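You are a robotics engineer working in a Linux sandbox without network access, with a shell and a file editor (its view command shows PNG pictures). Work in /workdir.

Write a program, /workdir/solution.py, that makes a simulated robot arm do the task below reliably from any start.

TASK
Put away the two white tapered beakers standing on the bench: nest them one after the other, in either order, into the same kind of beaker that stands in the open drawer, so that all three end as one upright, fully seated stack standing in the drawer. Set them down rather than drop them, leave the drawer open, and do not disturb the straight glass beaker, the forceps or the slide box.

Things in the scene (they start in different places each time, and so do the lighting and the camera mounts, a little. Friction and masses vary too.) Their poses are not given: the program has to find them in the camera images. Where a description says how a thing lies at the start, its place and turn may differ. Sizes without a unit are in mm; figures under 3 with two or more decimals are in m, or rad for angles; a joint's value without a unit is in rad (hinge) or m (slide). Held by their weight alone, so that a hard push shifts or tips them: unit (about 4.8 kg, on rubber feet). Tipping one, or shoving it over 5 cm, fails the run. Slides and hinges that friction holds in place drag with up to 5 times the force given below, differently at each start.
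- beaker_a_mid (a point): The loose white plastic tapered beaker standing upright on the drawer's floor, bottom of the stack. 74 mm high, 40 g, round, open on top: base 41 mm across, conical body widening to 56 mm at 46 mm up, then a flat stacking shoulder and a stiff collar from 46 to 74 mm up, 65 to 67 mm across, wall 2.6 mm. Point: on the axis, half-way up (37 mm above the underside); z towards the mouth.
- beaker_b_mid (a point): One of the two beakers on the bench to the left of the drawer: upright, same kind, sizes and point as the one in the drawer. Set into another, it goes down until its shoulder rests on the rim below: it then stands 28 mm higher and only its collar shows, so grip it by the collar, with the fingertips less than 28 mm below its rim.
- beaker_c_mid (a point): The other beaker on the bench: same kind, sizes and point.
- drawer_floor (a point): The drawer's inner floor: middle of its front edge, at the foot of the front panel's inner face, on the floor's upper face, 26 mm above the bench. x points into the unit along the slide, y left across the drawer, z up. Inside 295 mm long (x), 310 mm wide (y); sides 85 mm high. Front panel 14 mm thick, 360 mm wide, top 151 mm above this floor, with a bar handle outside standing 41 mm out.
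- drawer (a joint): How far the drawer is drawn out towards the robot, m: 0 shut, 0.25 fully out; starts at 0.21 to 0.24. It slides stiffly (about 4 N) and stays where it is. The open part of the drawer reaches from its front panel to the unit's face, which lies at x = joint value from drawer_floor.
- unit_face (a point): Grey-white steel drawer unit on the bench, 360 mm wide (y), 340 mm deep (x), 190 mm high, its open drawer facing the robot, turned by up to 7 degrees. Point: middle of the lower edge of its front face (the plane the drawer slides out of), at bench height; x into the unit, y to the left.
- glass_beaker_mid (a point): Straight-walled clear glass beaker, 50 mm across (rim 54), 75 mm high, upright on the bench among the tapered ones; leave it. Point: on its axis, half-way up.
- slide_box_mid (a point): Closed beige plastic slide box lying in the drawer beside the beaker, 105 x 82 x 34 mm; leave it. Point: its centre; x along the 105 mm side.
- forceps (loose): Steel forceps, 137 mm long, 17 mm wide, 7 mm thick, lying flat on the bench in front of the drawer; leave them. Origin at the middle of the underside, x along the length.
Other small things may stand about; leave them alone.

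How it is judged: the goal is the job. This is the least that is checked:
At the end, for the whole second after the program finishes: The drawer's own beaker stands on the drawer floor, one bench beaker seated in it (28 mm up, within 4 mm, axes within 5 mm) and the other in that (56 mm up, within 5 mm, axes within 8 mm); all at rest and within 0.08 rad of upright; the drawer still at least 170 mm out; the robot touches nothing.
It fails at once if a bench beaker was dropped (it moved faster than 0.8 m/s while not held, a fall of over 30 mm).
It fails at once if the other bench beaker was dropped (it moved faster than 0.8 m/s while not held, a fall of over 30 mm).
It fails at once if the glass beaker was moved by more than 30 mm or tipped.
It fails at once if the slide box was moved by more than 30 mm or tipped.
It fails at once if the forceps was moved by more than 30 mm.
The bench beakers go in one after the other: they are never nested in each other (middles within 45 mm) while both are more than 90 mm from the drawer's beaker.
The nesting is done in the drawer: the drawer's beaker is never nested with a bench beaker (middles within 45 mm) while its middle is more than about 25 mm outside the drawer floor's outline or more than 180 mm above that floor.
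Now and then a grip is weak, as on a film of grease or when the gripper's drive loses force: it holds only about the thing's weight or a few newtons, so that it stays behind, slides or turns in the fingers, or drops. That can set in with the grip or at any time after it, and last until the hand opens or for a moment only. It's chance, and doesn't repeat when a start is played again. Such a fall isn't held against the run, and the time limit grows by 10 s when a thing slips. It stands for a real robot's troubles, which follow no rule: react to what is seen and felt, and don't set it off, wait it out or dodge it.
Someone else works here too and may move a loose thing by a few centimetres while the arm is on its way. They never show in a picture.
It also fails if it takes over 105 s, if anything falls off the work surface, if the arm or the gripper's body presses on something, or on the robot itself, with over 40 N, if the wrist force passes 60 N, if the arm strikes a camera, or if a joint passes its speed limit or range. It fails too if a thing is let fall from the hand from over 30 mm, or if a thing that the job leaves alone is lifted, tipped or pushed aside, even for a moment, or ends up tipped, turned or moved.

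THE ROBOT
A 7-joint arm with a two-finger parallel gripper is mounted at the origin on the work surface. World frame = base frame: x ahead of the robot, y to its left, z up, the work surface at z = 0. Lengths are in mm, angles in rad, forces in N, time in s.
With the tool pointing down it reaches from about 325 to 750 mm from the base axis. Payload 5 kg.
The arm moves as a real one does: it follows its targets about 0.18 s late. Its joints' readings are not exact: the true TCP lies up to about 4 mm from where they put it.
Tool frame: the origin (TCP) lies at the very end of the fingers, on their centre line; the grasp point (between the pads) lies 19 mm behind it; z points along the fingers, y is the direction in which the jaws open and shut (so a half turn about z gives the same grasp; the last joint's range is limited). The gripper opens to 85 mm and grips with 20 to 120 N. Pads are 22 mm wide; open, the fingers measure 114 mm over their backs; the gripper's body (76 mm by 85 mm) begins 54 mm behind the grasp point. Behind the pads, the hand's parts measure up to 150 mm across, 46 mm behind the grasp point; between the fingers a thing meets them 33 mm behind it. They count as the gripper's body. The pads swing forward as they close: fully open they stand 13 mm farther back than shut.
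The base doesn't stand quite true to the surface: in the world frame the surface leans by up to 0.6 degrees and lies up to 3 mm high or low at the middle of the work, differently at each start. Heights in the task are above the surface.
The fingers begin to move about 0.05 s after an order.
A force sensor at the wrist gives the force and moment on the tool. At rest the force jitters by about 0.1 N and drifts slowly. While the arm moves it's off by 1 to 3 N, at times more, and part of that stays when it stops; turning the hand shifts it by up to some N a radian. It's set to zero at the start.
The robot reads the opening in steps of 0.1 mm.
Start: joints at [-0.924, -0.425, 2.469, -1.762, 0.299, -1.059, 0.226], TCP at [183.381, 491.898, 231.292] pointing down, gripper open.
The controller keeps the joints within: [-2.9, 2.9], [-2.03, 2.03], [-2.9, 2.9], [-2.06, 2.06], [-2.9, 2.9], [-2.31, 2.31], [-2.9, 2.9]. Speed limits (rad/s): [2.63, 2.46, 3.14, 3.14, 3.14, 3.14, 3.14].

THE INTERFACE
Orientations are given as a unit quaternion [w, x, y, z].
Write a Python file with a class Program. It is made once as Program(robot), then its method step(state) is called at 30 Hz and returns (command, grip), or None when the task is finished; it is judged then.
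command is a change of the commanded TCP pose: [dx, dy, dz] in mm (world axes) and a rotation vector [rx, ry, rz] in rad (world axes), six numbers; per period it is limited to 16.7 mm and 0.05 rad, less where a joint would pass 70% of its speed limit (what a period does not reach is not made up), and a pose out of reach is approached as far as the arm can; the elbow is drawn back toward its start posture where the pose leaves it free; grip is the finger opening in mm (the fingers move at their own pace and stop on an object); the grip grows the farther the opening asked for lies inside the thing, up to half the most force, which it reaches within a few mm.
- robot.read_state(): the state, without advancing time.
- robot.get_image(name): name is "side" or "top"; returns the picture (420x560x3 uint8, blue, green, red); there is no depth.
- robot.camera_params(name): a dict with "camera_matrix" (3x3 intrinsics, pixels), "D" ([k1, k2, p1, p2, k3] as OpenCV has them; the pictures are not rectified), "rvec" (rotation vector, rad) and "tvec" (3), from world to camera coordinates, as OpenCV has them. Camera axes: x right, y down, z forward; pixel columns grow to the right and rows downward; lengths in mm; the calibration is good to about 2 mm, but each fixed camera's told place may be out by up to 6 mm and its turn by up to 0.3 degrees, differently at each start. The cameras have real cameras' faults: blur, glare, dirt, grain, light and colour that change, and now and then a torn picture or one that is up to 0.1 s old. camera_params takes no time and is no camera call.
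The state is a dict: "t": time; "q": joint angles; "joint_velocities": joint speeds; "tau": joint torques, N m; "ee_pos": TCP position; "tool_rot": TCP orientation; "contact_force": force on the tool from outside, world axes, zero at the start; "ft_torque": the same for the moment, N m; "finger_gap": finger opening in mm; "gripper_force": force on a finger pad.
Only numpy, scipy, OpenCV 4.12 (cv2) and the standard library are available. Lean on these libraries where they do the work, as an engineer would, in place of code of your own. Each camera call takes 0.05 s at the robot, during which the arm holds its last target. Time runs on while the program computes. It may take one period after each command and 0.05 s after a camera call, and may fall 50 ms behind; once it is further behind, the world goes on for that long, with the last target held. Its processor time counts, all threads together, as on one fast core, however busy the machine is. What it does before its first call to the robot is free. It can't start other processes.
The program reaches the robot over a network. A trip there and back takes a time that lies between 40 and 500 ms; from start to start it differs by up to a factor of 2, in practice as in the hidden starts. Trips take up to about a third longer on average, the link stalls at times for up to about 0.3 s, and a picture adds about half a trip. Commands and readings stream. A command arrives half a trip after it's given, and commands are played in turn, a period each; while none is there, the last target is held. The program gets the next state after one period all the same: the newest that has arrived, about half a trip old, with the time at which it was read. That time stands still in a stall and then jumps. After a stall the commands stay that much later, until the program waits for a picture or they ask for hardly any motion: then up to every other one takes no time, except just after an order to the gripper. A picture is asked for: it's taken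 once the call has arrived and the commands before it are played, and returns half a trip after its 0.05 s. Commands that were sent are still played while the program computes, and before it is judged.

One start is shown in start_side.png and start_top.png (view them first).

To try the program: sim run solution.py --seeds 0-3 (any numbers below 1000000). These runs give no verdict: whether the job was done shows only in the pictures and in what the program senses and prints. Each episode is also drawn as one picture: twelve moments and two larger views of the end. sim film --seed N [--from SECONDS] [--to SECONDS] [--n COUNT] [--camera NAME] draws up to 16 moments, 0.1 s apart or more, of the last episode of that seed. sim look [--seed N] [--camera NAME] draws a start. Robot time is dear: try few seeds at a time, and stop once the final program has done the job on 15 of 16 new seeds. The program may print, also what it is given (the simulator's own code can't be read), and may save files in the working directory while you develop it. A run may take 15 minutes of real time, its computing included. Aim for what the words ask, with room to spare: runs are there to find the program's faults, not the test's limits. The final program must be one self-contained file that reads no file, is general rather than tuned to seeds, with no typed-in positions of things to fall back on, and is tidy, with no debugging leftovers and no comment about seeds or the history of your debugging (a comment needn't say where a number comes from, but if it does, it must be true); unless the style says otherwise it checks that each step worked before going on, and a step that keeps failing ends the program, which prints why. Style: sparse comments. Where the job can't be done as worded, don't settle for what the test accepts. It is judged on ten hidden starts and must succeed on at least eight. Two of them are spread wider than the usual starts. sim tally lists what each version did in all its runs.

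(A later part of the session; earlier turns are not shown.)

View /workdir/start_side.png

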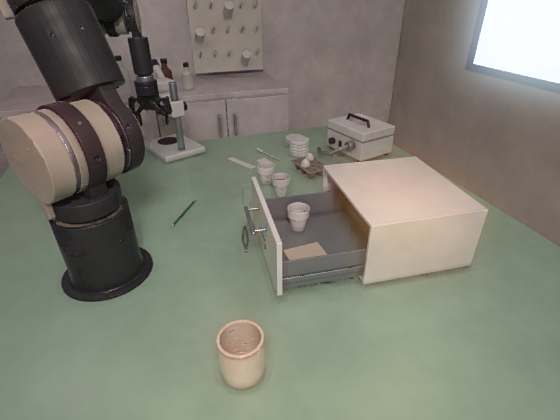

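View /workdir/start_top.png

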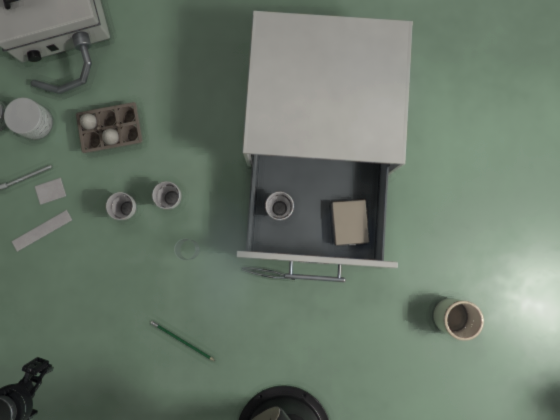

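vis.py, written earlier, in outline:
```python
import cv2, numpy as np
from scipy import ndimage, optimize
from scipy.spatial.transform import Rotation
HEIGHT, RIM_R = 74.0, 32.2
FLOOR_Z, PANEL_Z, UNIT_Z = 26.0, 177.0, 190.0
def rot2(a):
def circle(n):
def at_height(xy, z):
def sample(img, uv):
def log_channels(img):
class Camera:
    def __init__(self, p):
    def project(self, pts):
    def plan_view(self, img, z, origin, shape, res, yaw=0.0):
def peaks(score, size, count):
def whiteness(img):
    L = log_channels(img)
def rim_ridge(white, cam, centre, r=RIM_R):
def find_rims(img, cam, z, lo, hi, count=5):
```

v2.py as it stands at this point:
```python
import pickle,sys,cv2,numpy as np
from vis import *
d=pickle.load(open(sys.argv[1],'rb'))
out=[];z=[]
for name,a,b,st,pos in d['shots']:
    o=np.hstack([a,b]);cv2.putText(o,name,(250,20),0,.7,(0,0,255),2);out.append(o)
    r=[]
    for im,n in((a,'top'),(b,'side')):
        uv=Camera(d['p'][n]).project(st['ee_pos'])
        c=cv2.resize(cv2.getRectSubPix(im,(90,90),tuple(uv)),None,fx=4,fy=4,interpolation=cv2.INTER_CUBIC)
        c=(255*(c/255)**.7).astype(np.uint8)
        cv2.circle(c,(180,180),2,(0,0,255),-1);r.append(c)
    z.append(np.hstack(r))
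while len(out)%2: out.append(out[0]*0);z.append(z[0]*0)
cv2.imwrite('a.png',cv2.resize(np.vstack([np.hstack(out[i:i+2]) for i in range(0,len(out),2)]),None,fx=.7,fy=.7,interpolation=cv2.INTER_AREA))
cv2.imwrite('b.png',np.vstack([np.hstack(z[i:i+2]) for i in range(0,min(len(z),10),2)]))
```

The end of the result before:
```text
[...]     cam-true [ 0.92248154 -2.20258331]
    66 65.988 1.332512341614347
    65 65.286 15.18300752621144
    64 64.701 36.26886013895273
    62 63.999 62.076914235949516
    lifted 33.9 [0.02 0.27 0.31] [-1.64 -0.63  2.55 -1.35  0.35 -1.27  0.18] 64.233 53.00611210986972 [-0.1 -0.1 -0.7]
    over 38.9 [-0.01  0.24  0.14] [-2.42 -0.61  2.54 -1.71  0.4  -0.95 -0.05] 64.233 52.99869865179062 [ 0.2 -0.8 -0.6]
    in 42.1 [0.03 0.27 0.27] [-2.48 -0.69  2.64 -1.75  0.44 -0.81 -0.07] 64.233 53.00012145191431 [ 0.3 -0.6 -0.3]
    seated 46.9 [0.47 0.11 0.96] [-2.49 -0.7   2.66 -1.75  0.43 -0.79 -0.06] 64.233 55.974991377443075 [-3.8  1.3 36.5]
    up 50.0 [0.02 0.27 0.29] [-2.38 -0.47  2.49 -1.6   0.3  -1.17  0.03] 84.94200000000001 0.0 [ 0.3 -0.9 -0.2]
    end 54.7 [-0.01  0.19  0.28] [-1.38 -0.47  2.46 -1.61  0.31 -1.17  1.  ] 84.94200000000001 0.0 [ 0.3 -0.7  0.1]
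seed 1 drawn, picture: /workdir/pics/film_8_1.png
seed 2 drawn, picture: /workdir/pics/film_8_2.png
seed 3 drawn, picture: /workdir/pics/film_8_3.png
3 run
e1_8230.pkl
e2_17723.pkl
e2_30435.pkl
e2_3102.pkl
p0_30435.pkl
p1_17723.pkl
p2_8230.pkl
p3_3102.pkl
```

```bash
cd /workdir; sed -i 's/min(len(z),10)/len(z)/' v2.py; python3 v2.py data/e2_30435.pkl; cp b.png b1.png;  python3 v2.py data/e2_17723.pkl; python3 - <<'E'
import pickle,numpy as np
for f in ('30435','17723'):
    d=pickle.load(open('data/e2_%s.pkl'%f,'rb'))
    t0=[s[3]['t'] for s in d['shots'] if s[0]=='in'][0]
    L=[l for l in d['log'] if l[0]['t']>t0+1.5][:110]
    for st,p,g in L[::3]: print('%.2f cmd %.2f z %.2f'%(st['t'],p[2],st['ee_pos'][2]),st['contact_force'].round(2),st['ft_torque'].round(3),g,round(st['gripper_force'],1))
E
```

View /workdir/b1.png

View /workdir/b.png

View /workdir/a.png

```text
44.79 cmd 105.30 z 106.77 [-1.84 -0.34 -0.37] [-0.014  0.027 -0.007] 64 66.2
44.89 cmd 105.00 z 106.47 [-1.68 -0.46 -0.27] [-0.009  0.032 -0.01 ] 64 66.2
44.99 cmd 104.70 z 106.17 [-2.12 -0.45 -0.19] [-0.003  0.026 -0.012] 64 66.2
45.10 cmd 104.40 z 105.86 [-2.12 -0.27 -0.31] [-0.012  0.026 -0.009] 64 66.2
45.20 cmd 104.10 z 105.55 [-1.97 -0.04  0.01] [-0.006  0.032 -0.014] 64 66.2
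45.30 cmd 103.80 z 105.24 [-1.74 -0.07 -0.07] [-0.01   0.025 -0.012] 64 66.2
45.39 cmd 103.50 z 104.97 [-1.73 -0.14 -0.08] [-0.012  0.026 -0.005] 64 66.2
45.50 cmd 103.20 z 104.63 [-1.82 -0.28 -0.12] [-0.006  0.029 -0.014] 64 66.2
45.60 cmd 102.90 z 104.34 [-1.77 -0.28 -0.2 ] [-0.004  0.027 -0.01 ] 64 66.2
45.70 cmd 102.60 z 104.05 [-1.96 -0.45  0.05] [-0.006  0.031 -0.011] 64 66.2
45.80 cmd 102.30 z 103.75 [-1.92 -0.33 -0.28] [-0.009  0.028 -0.007] 64 66.2
45.89 cmd 102.00 z 103.46 [-2.13 -0.38 -0.23] [-0.001  0.028 -0.015] 64 66.2
46.00 cmd 101.70 z 103.15 [-2.05 -0.14 -0.01] [-0.006  0.028 -0.009] 64 66.2
46.10 cmd 101.40 z 102.85 [-1.82  0.05 -0.27] [-0.002  0.028 -0.01 ] 64 66.2
46.20 cmd 101.10 z 102.57 [-2.15 -0.29  1.63] [-0.057  0.029 -0.015] 64 66.4
46.30 cmd 101.10 z 102.36 [-2.72  0.59  8.16] [ 0.127  0.117 -0.009] 64 66.8
46.40 cmd 101.10 z 102.25 [-3.32  1.18 13.25] [0.227 0.232 0.002] 64 67.2
46.50 cmd 101.10 z 102.11 [-4.07  0.09 17.42] [-0.023  0.288  0.01 ] 64 67.7
46.60 cmd 101.10 z 102.00 [-4.12  0.88 18.81] [0.234 0.373 0.006] 64 67.8
46.70 cmd 101.10 z 101.88 [-4.35  0.68 18.99] [0.231 0.393 0.003] 64 67.8
46.80 cmd 101.10 z 101.86 [-4.18  0.54 19.11] [0.167 0.397 0.007] 64 67.8
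47.64 cmd 101.10 z 101.86 [-4.22  0.67 19.09] [0.17  0.407 0.008] 85 67.8
47.73 cmd 101.10 z 101.86 [-4.29  0.62 19.07] [0.168 0.396 0.006] 85 67.8
47.84 cmd 101.10 z 101.80 [-2.22 -0.44  1.27] [-0.051  0.068 -0.012] 85 19.1
47.94 cmd 101.10 z 101.37 [-1.58 -0.16  0.31] [-0.001  0.01  -0.009] 85 0.0
48.03 cmd 101.10 z 101.16 [-1.77 -0.22  0.44] [-0.004  0.013 -0.009] 85 0.0
48.14 cmd 101.10 z 101.05 [-1.63 -0.1   0.18] [-0.001  0.007 -0.009] 85 0.0
48.24 cmd 101.10 z 101.08 [-1.7  -0.02  0.36] [ 0.002  0.009 -0.008] 85 0.0
48.34 cmd 101.10 z 101.09 [-1.66 -0.15  0.56] [-0.003  0.005 -0.002] 85 0.0
48.42 cmd 105.26 z 101.09 [-1.68 -0.12  0.23] [ 0.003  0.004 -0.009] 85 0.0
48.54 cmd 117.30 z 101.08 [-1.84 -0.04  0.5 ] [-0.004  0.009 -0.006] 85 0.0
48.64 cmd 135.96 z 101.08 [-1.48 -0.26  0.17] [-0.007  0.007 -0.003] 85 0.0
48.74 cmd 159.29 z 101.11 [-1.3  -0.2   0.05] [-0.001 -0.009 -0.003] 85 0.0
48.83 cmd 184.85 z 102.93 [-2.09  0.03 -0.73] [ 0.01   0.014 -0.007] 85 0.0
48.93 cmd 209.96 z 112.02 [-1.75  0.1  -1.09] [-0.008  0.014 -0.015] 85 0.0
49.03 cmd 231.98 z 129.06 [-1.5  -0.57 -0.12] [-0.001  0.004 -0.013] 85 0.0
49.13 cmd 248.63 z 151.38 [-1.26 -1.33  0.06] [-0.006  0.01  -0.009] 85 0.0
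43.62 cmd 105.40 z 107.02 [ 0.25 -0.63 -0.38] [-0.01   0.002 -0.005] 64 53.0
43.73 cmd 105.10 z 106.68 [-0.06 -0.66 -0.28] [-0.006  0.006 -0.003] 64 53.0
43.82 cmd 104.80 z 106.43 [-0.05 -0.67 -0.67] [-0.012  0.008 -0.011] 64 53.0
43.93 cmd 104.50 z 106.08 [-0.11 -0.59 -0.53] [-0.006  0.002 -0.005] 64 53.0
44.03 cmd 104.20 z 105.80 [-0.03 -0.59 -0.43] [-0.007  0.003 -0.007] 64 53.0
44.12 cmd 103.90 z 105.52 [ 0.03 -0.6  -0.58] [-0.006  0.004 -0.003] 64 53.0
44.23 cmd 103.60 z 105.19 [-0.16 -0.65 -0.49] [-0.011  0.    -0.004] 64 53.0
44.33 cmd 103.30 z 104.89 [ 0.2  -0.59 -0.33] [-0.001 -0.002 -0.006] 64 53.0
44.42 cmd 103.00 z 104.61 [ 0.04 -0.46 -0.35] [-0.008  0.001 -0.005] 64 53.0
44.52 cmd 102.70 z 104.34 [-0.12 -0.51 -0.62] [-0.009  0.    -0.005] 64 53.0
44.63 cmd 102.40 z 103.98 [ 0.2  -0.5  -0.53] [ 0.002  0.004 -0.002] 64 53.0
44.73 cmd 102.10 z 103.73 [ 0.05 -0.76 -0.52] [-0.01   0.002 -0.003] 64 53.0
44.82 cmd 101.80 z 103.43 [ 0.16 -0.31 -0.54] [-0.005 -0.    -0.006] 64 53.0
44.93 cmd 101.50 z 103.09 [-0.03 -0.75 -0.59] [-0.007  0.004 -0.006] 64 53.0
45.03 cmd 101.20 z 102.81 [-0.01 -0.36 -0.4 ] [-0.008  0.001 -0.   ] 64 53.0
45.13 cmd 100.90 z 102.49 [ 0.12 -0.52 -0.76] [-0.013  0.006 -0.006] 64 53.0
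45.23 cmd 100.60 z 102.21 [ 0.05 -0.8  -0.51] [-0.01  -0.    -0.004] 64 53.0
45.33 cmd 100.30 z 101.91 [ 0.14 -0.48 -0.62] [-0.006  0.004 -0.003] 64 53.0
45.42 cmd 100.00 z 101.65 [ 0.12 -0.06  2.07] [0.13 0.   0.  ] 64 53.2
45.53 cmd 100.00 z 101.45 [-0.57  0.56 10.04] [0.437 0.071 0.007] 64 54.0
45.62 cmd 100.00 z 101.33 [-1.03  0.72 15.36] [0.517 0.205 0.019] 64 54.5
45.73 cmd 100.00 z 101.22 [-2.26  0.74 22.39] [0.641 0.383 0.032] 64 55.0
45.83 cmd 100.00 z 101.12 [-3.02  1.46 28.29] [0.767 0.518 0.042] 64 55.4
45.92 cmd 100.00 z 101.07 [-3.45  1.5  30.57] [0.799 0.589 0.047] 64 55.5
46.02 cmd 100.00 z 101.04 [-3.46  1.34 31.83] [0.764 0.616 0.052] 64 55.6
46.92 cmd 100.00 z 100.95 [-3.96  1.04 36.6 ] [0.785 0.666 0.069] 85 56.0
47.01 cmd 100.00 z 100.96 [-3.96  1.27 36.53] [0.783 0.663 0.073] 85 56.0
47.13 cmd 100.00 z 100.96 [-3.88  1.17 36.68] [0.783 0.662 0.068] 85 56.0
47.22 cmd 100.00 z 100.64 [ 0.08 -0.53 -0.29] [-0.013  0.003 -0.007] 85 0.0
47.32 cmd 100.00 z 100.22 [ 0.02 -0.53 -0.29] [-0.003  0.004 -0.005] 85 0.0
47.43 cmd 100.00 z 100.11 [-0.04 -0.64 -0.48] [-0.011  0.002 -0.002] 85 0.0
47.53 cmd 100.00 z 100.10 [ 0.06 -0.86 -0.37] [-0.011  0.004 -0.003] 85 0.0
47.63 cmd 100.00 z 100.09 [-0.09 -0.97 -0.39] [-0.009  0.007 -0.002] 85 0.0
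47.73 cmd 103.92 z 100.06 [-0.01 -0.81 -0.33] [-0.015  0.008 -0.006] 85 0.0
47.83 cmd 115.28 z 100.05 [ 0.07 -0.73 -0.15] [-0.007  0.004 -0.007] 85 0.0
47.92 cmd 132.98 z 100.04 [ 0.15 -0.71 -0.36] [-0.016  0.002 -0.001] 85 0.0
48.03 cmd 155.28 z 100.12 [ 0.07 -0.78 -0.35] [-0.013  0.006 -0.005] 85 0.0
```

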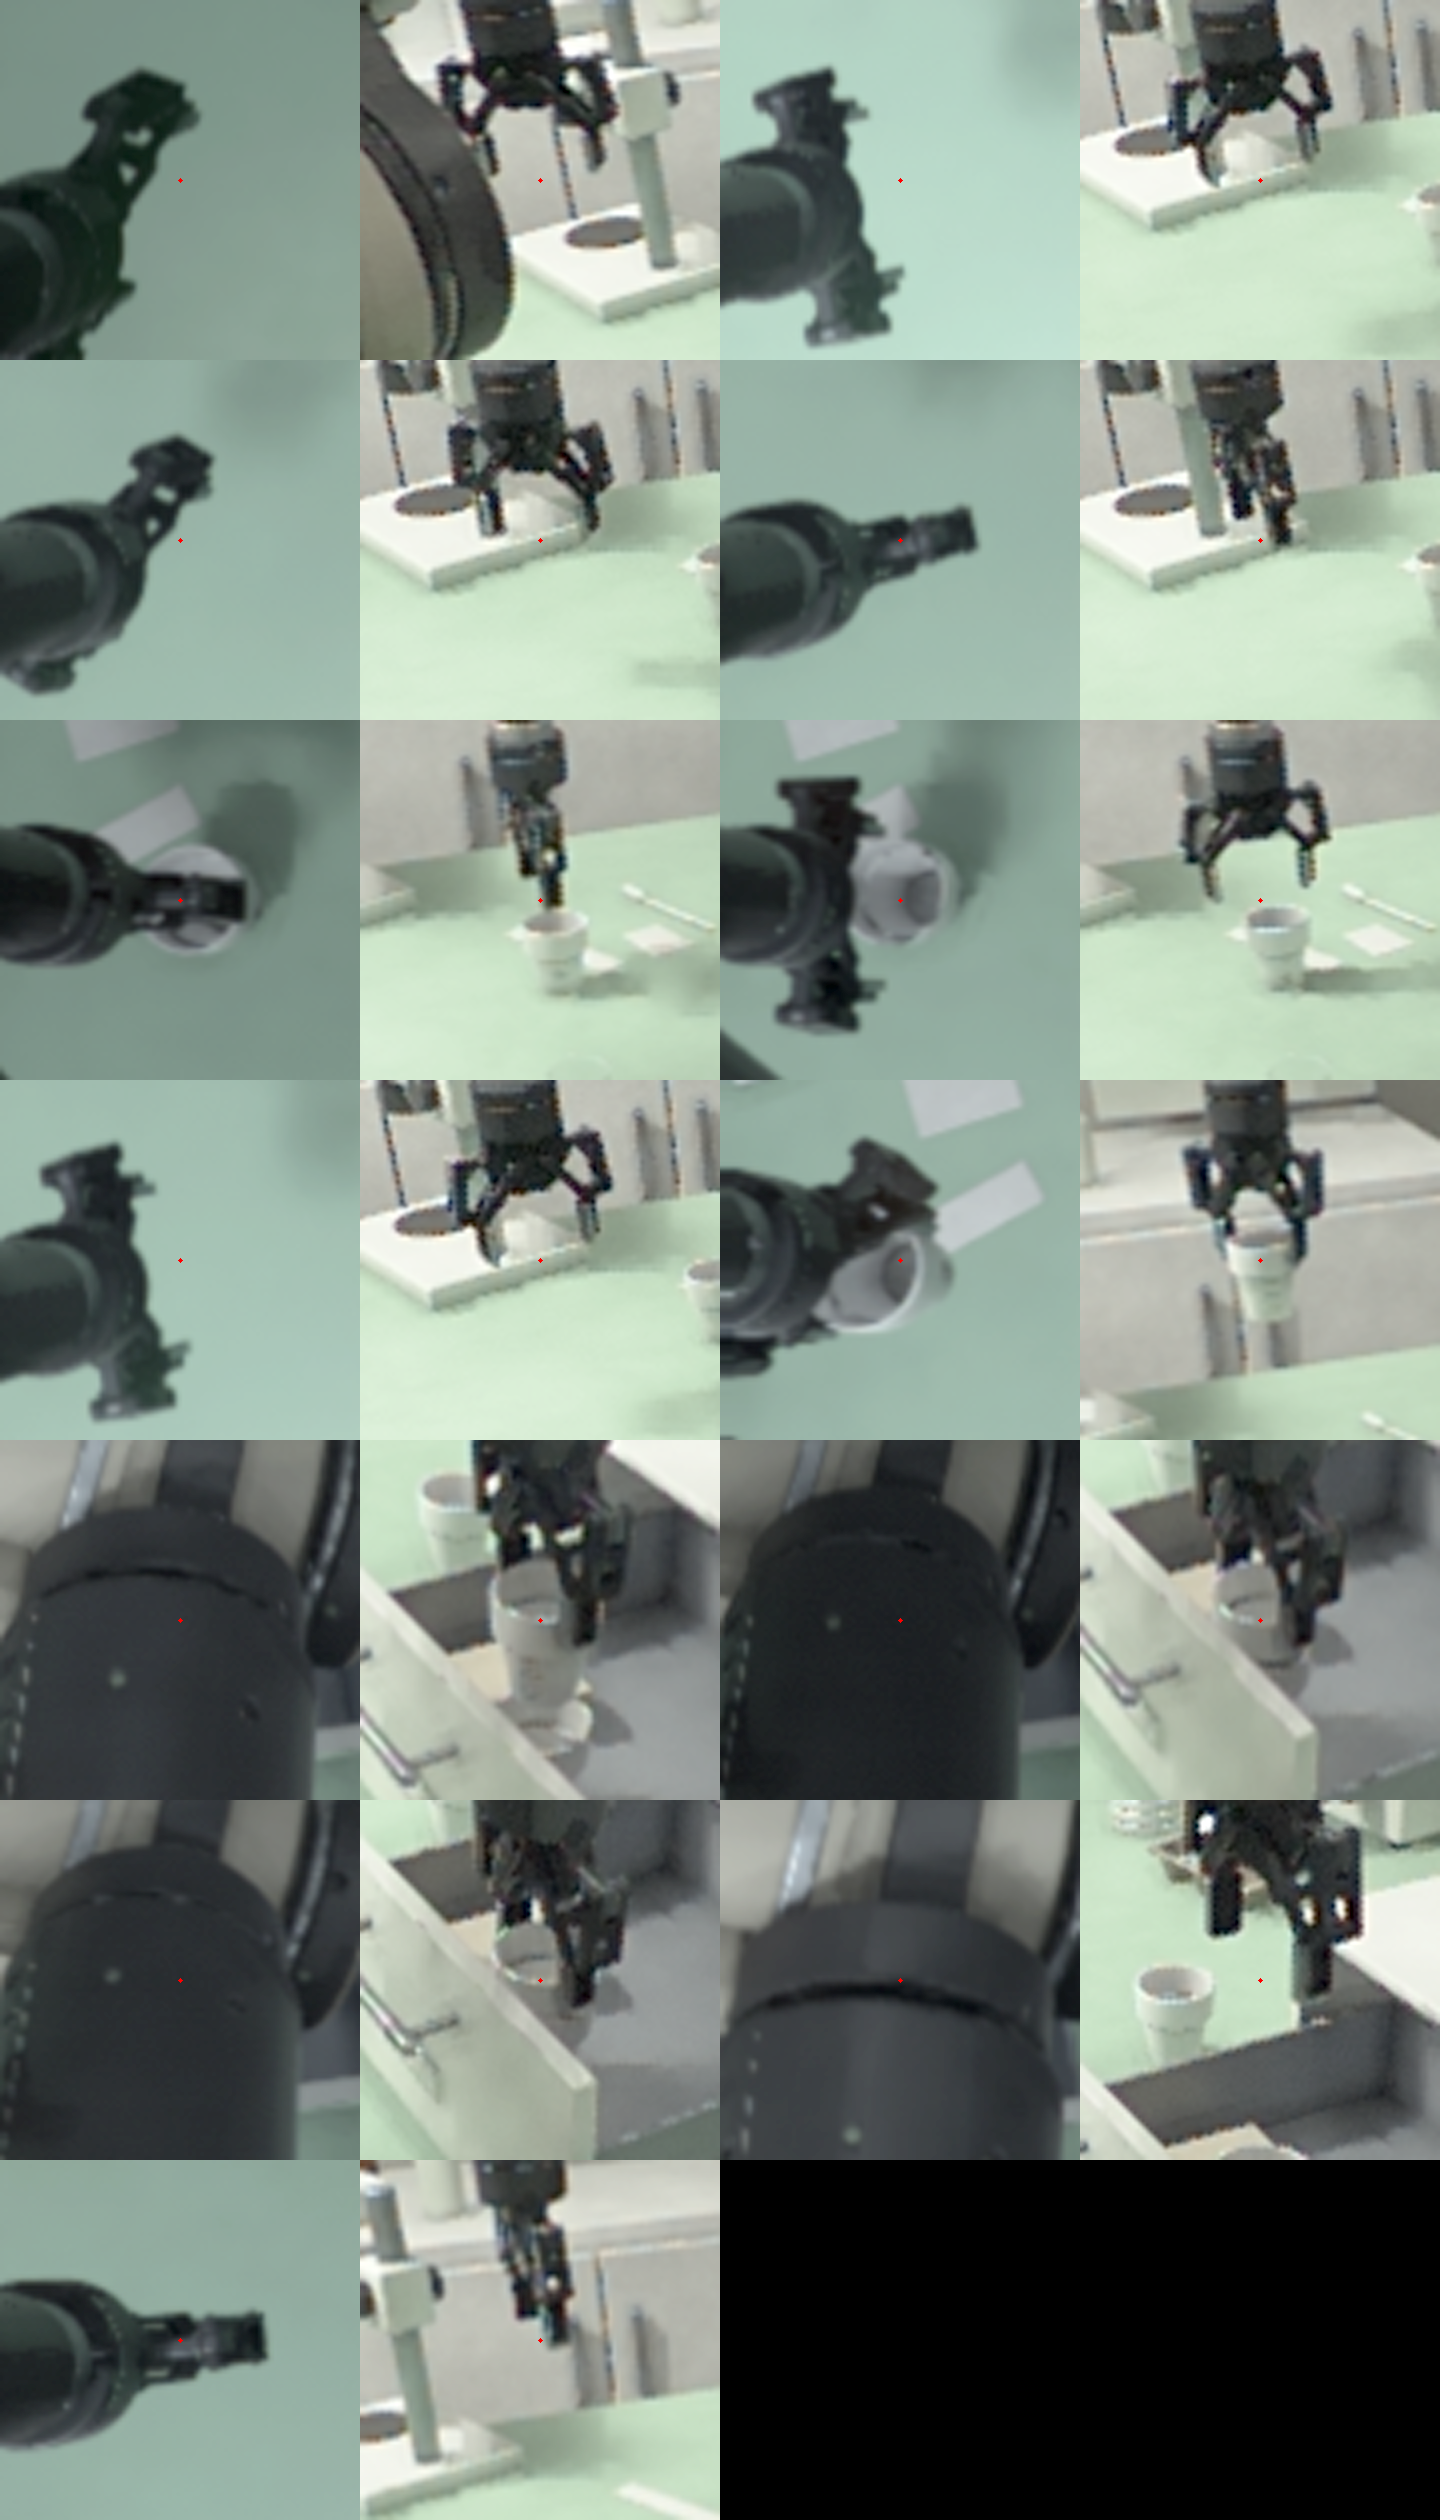

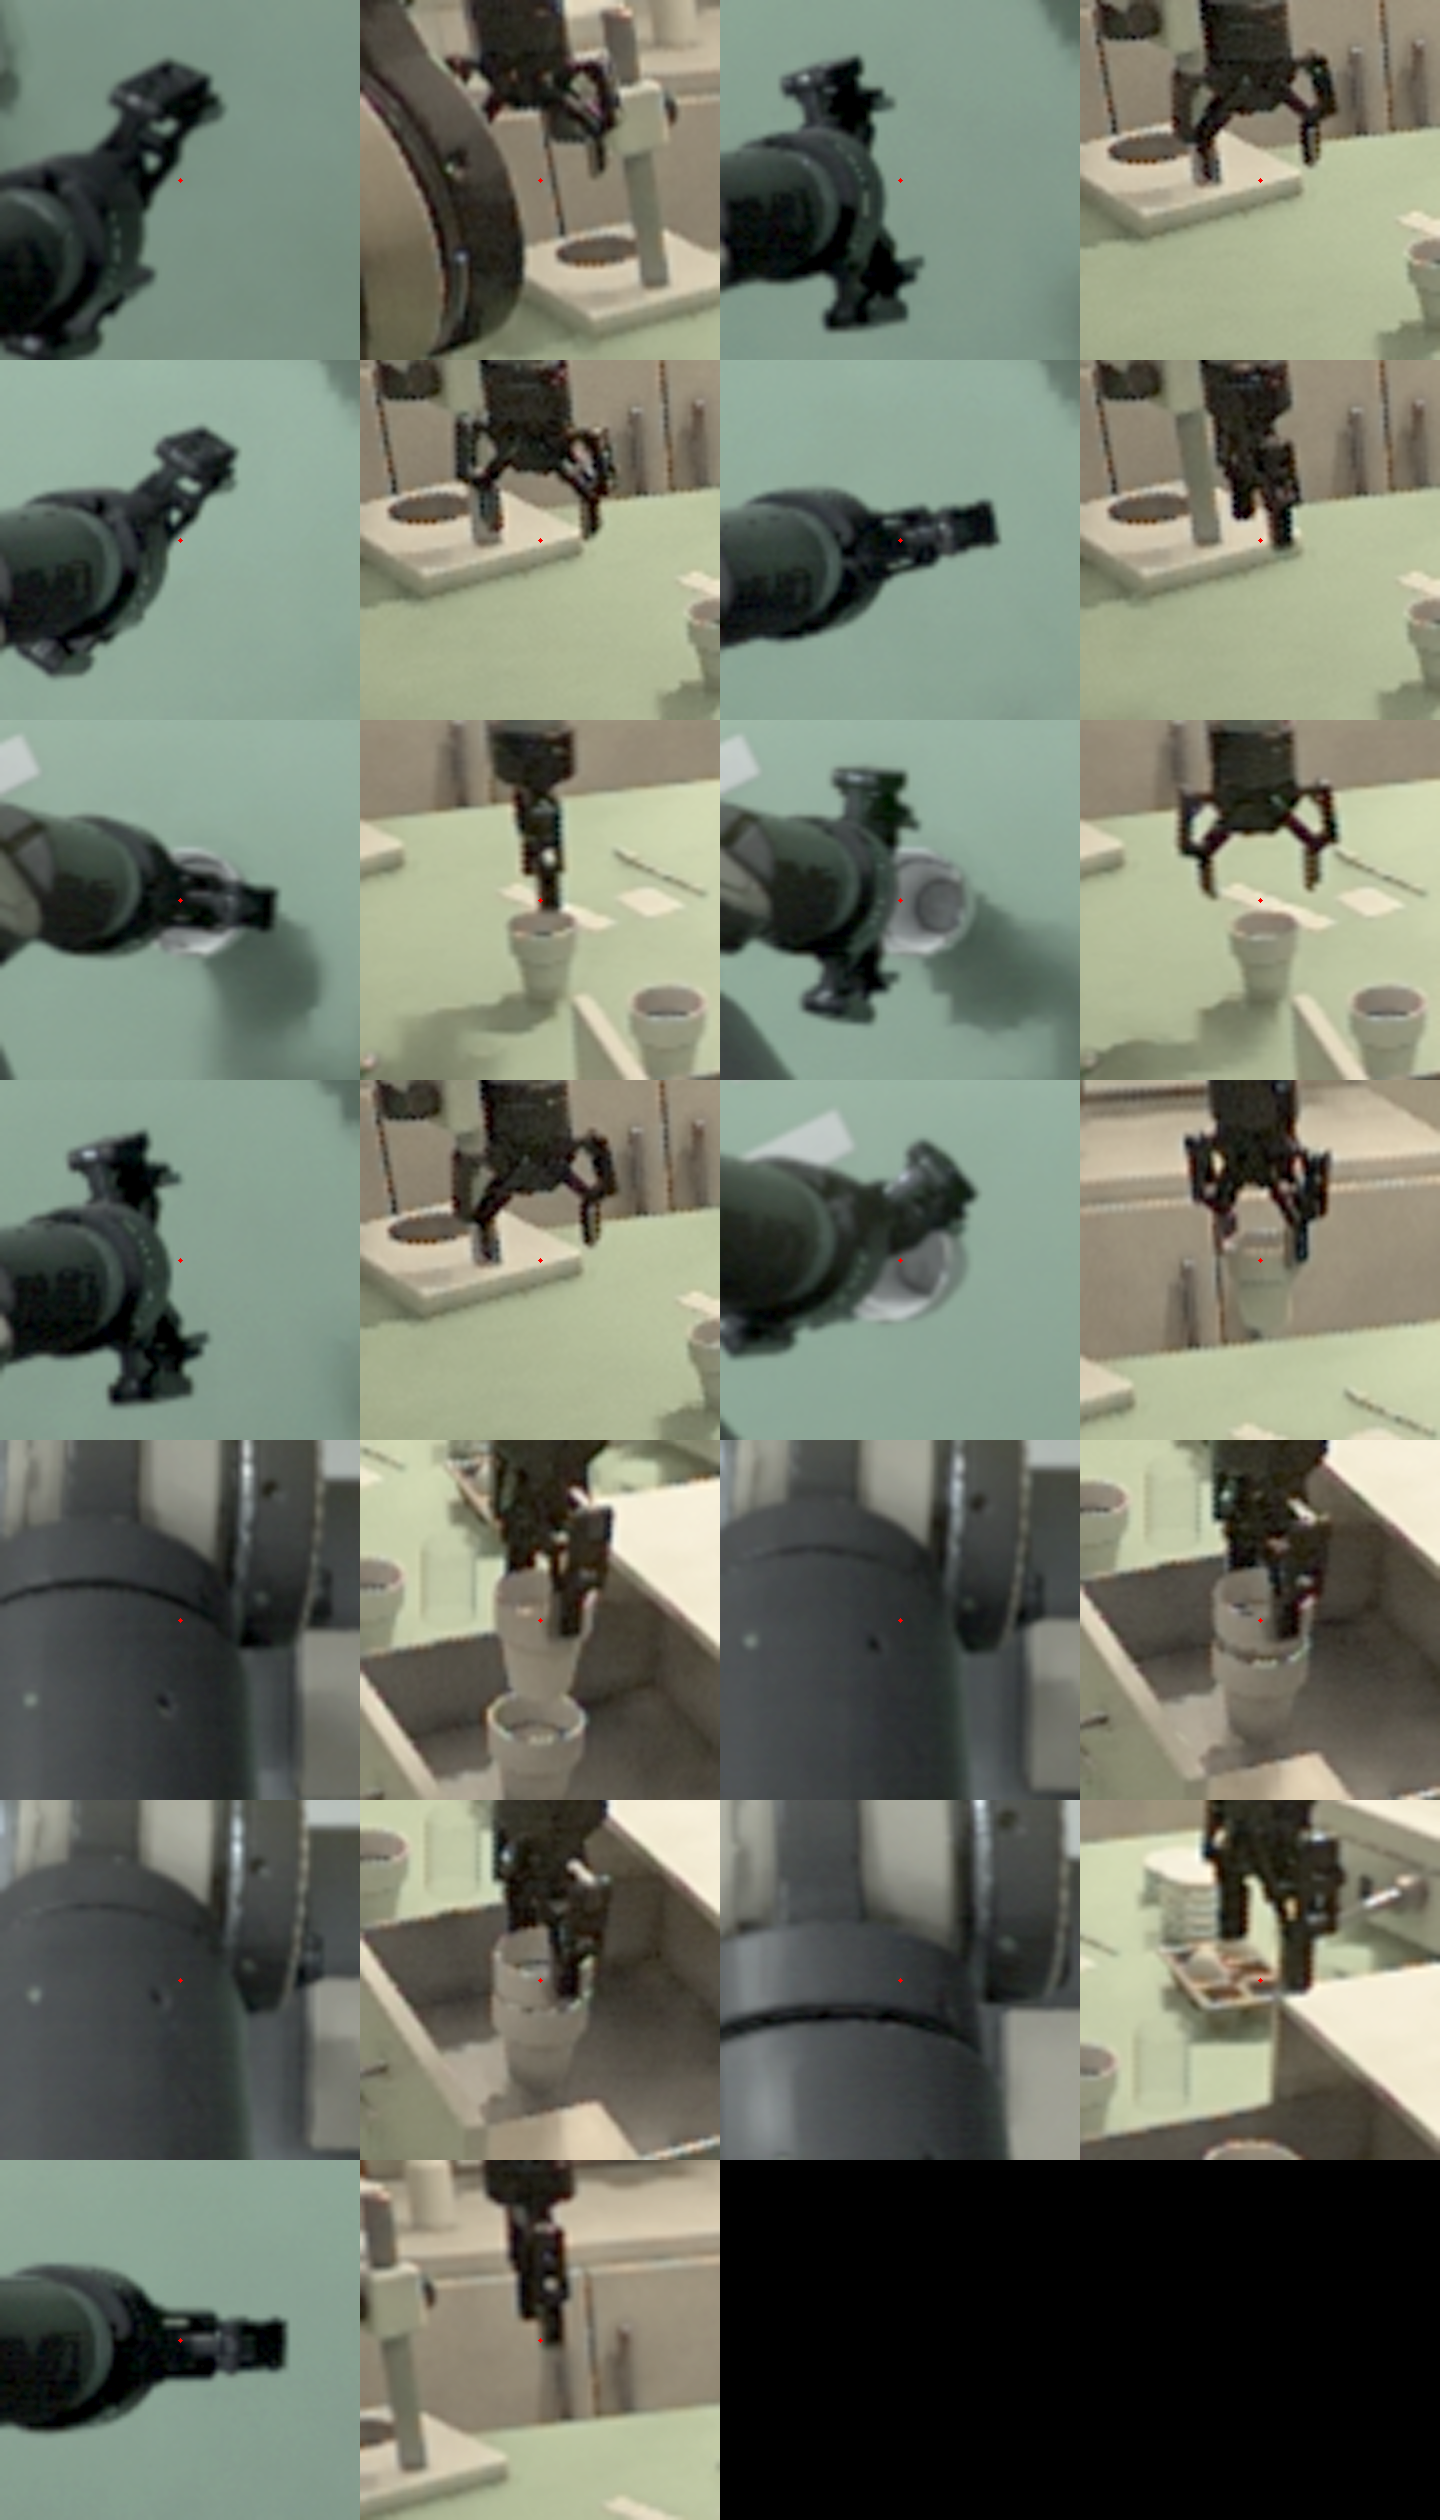

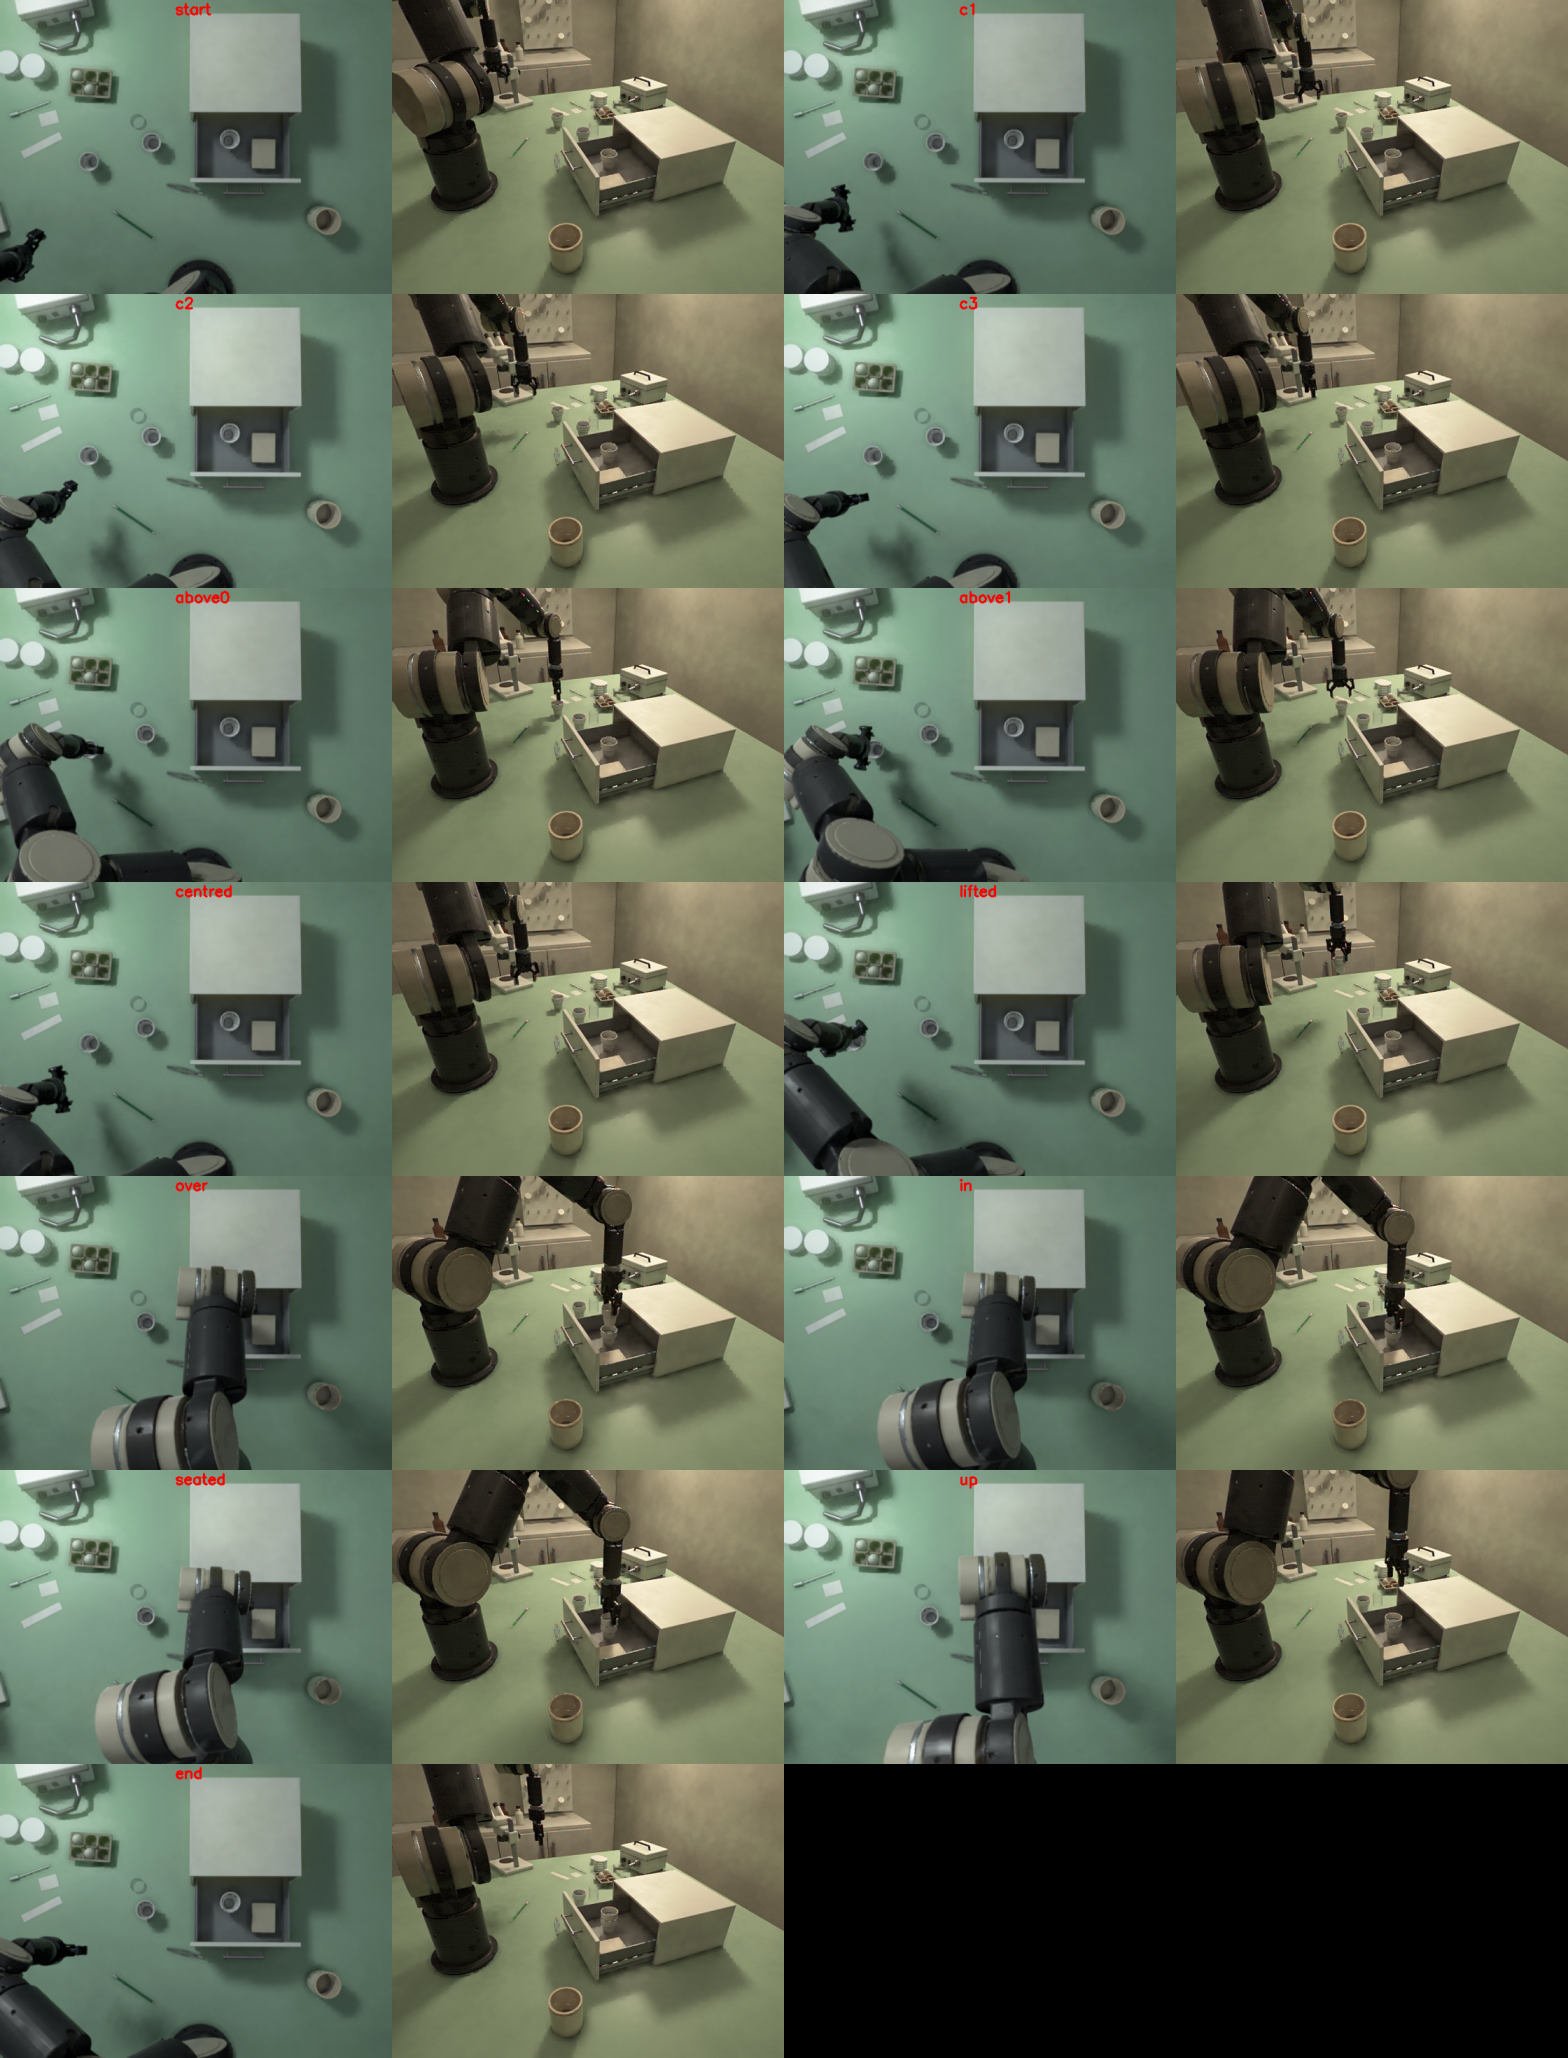

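```bash
cd /workdir; cat > t2.py <<'E'
import pickle,sys
from vis import *
for f,tm in (('3102',11.3),('17723',9.6)):
    d=pickle.load(open('data/e2_%s.pkl'%f,'rb'));cam=Camera(d['p']['top'])
    for name,a,b,st,pos in d['shots']:
        print(name,round(st['t'],1),[(x[0].round(1).tolist(),round(x[1],2)) for x in find_rims(a,cam,74,np.array([150,-400.]),np.array([800,650.]))[:3]])
    print([(round(l[0]['t'],2),l[0]['ee_pos'].round().tolist()) for l in d['log'] if abs(l[0]['t']-tm)<.2][::2])
E
python3 t2.py
cat > t3.py <<'E'
import pickle,glob
from vis import *
def qrot(q): return Rotation.from_quat(np.roll(q,-1)).as_matrix()
out=[]
for f in sorted(glob.glob('data/e2*')):
    d=pickle.load(open(f,'rb'));cam=Camera(d['p']['top'])
    r=[]
    for name,a,b,st,pos in d['shots']:
        if name in('c1','c2','c3'):
            uv=cam.project(st['ee_pos']+[0,0,60])
            c=cv2.resize(cv2.getRectSubPix(a,(80,80),tuple(uv)),None,fx=7,fy=7,interpolation=cv2.INTER_CUBIC)
            r.append((255*(c/255)**.6).astype(np.uint8))
    out.append(np.hstack(r))
cv2.imwrite('a.png',np.vstack(out))
E
python3 t3.py
```

View /workdir/a.png

```text
start 1.6 [([537.0, -289.6], np.float64(0.84)), ([602.6, 373.7], np.float64(0.84)), ([665.4, 222.9], np.float64(0.83))]
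c1 4.3 [([536.9, -289.6], np.float64(0.85)), ([602.6, 373.8], np.float64(0.84)), ([665.4, 223.0], np.float64(0.83))]
c2 7.1 [([536.9, -289.7], np.float64(0.85)), ([602.6, 373.8], np.float64(0.84)), ([665.4, 223.0], np.float64(0.83))]
c3 9.9 [([536.9, -289.7], np.float64(0.85)), ([602.6, 373.8], np.float64(0.84)), ([665.4, 222.9], np.float64(0.83))]
above0 13.8 [([537.0, -289.5], np.float64(0.84)), ([665.6, 223.0], np.float64(0.78)), ([161.2, 219.5], np.float64(0.33))]
above1 21.8 [([536.9, -289.5], np.float64(0.83)), ([665.6, 222.7], np.float64(0.79)), ([365.3, 407.7], np.float64(0.39))]
centred 28.5 [([537.0, -289.6], np.float64(0.86)), ([665.4, 222.9], np.float64(0.83)), ([634.7, 372.9], np.float64(0.81))]
lifted 38.5 [([537.1, -289.8], np.float64(0.85)), ([665.5, 223.0], np.float64(0.83)), ([736.2, 540.2], np.float64(0.37))]
over 45.0 [([635.9, 418.4], np.float64(0.77)), ([665.5, 223.1], np.float64(0.76)), ([256.3, -280.6], np.float64(0.35))]
in 48.6 [([665.6, 223.1], np.float64(0.77)), ([636.0, 418.3], np.float64(0.77)), ([432.2, -241.1], np.float64(0.27))]
seated 57.1 [([665.6, 223.2], np.float64(0.77)), ([635.9, 418.4], np.float64(0.76)), ([442.1, -287.0], np.float64(0.32))]
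up 60.7 [([636.0, 418.3], np.float64(0.78)), ([665.6, 223.3], np.float64(0.76)), ([536.1, -376.2], np.float64(0.24))]
end 66.8 [([536.9, -289.4], np.float64(0.87)), ([665.3, 223.0], np.float64(0.86)), ([635.9, 418.2], np.float64(0.8))]
[(11.11, [412.0, 418.0, 141.0]), (11.18, [432.0, 413.0, 141.0]), (11.23, [446.0, 410.0, 141.0]), (11.31, [468.0, 406.0, 141.0]), (11.38, [490.0, 400.0, 141.0]), (11.44, [506.0, 396.0, 141.0])]
start 1.3 [([551.2, -95.8], np.float64(0.85)), ([461.6, 398.4], np.float64(0.84)), ([534.2, 179.9], np.float64(0.82))]
c1 3.7 [([551.2, -95.8], np.float64(0.86)), ([461.8, 398.4], np.float64(0.83)), ([534.1, 179.9], np.float64(0.82))]
c2 6.2 [([551.2, -95.8], np.float64(0.85)), ([461.7, 398.3], np.float64(0.83)), ([534.2, 180.0], np.float64(0.82))]
c3 8.7 [([551.2, -95.8], np.float64(0.85)), ([461.6, 398.3], np.float64(0.83)), ([534.2, 179.9], np.float64(0.82))]
above0 11.4 [([521.3, 201.1], np.float64(0.86)), ([551.2, -95.9], np.float64(0.86)), ([462.8, 402.0], np.float64(0.46))]
above1 19.0 [([551.2, -95.8], np.float64(0.86)), ([521.4, 201.0], np.float64(0.85)), ([167.1, 481.9], np.float64(0.18))]
centred 24.6 [([521.4, 201.1], np.float64(0.85)), ([551.2, -95.8], np.float64(0.85)), ([462.5, 396.2], np.float64(0.78))]
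lifted 33.9 [([551.2, -95.9], np.float64(0.86)), ([521.4, 201.1], np.float64(0.85)), ([471.6, 464.2], np.float64(0.35))]
over 38.9 [([521.3, 201.2], np.float64(0.83)), ([722.1, 364.5], np.float64(0.22)), ([671.0, 53.5], np.float64(0.19))]
in 42.1 [([521.3, 201.2], np.float64(0.83)), ([394.2, -175.2], np.float64(0.31)), ([350.7, -2.6], np.float64(0.31))]
seated 46.9 [([521.3, 201.2], np.float64(0.81)), ([321.5, 3.7], np.float64(0.22)), ([722.0, 364.5], np.float64(0.21))]
up 50.0 [([521.2, 201.3], np.float64(0.83)), ([722.0, 364.6], np.float64(0.23)), ([456.3, -8.5], np.float64(0.19))]
end 54.7 [([555.3, -97.0], np.float64(0.87)), ([521.3, 201.1], np.float64(0.86)), ([722.1, 364.5], np.float64(0.22))]
[(9.4, [345.0, 433.0, 141.0]), (9.47, [362.0, 428.0, 141.0]), (9.54, [383.0, 422.0, 141.0]), (9.59, [397.0, 418.0, 141.0]), (9.66, [416.0, 412.0, 140.0]), (9.72, [433.0, 406.0, 140.0])]
```

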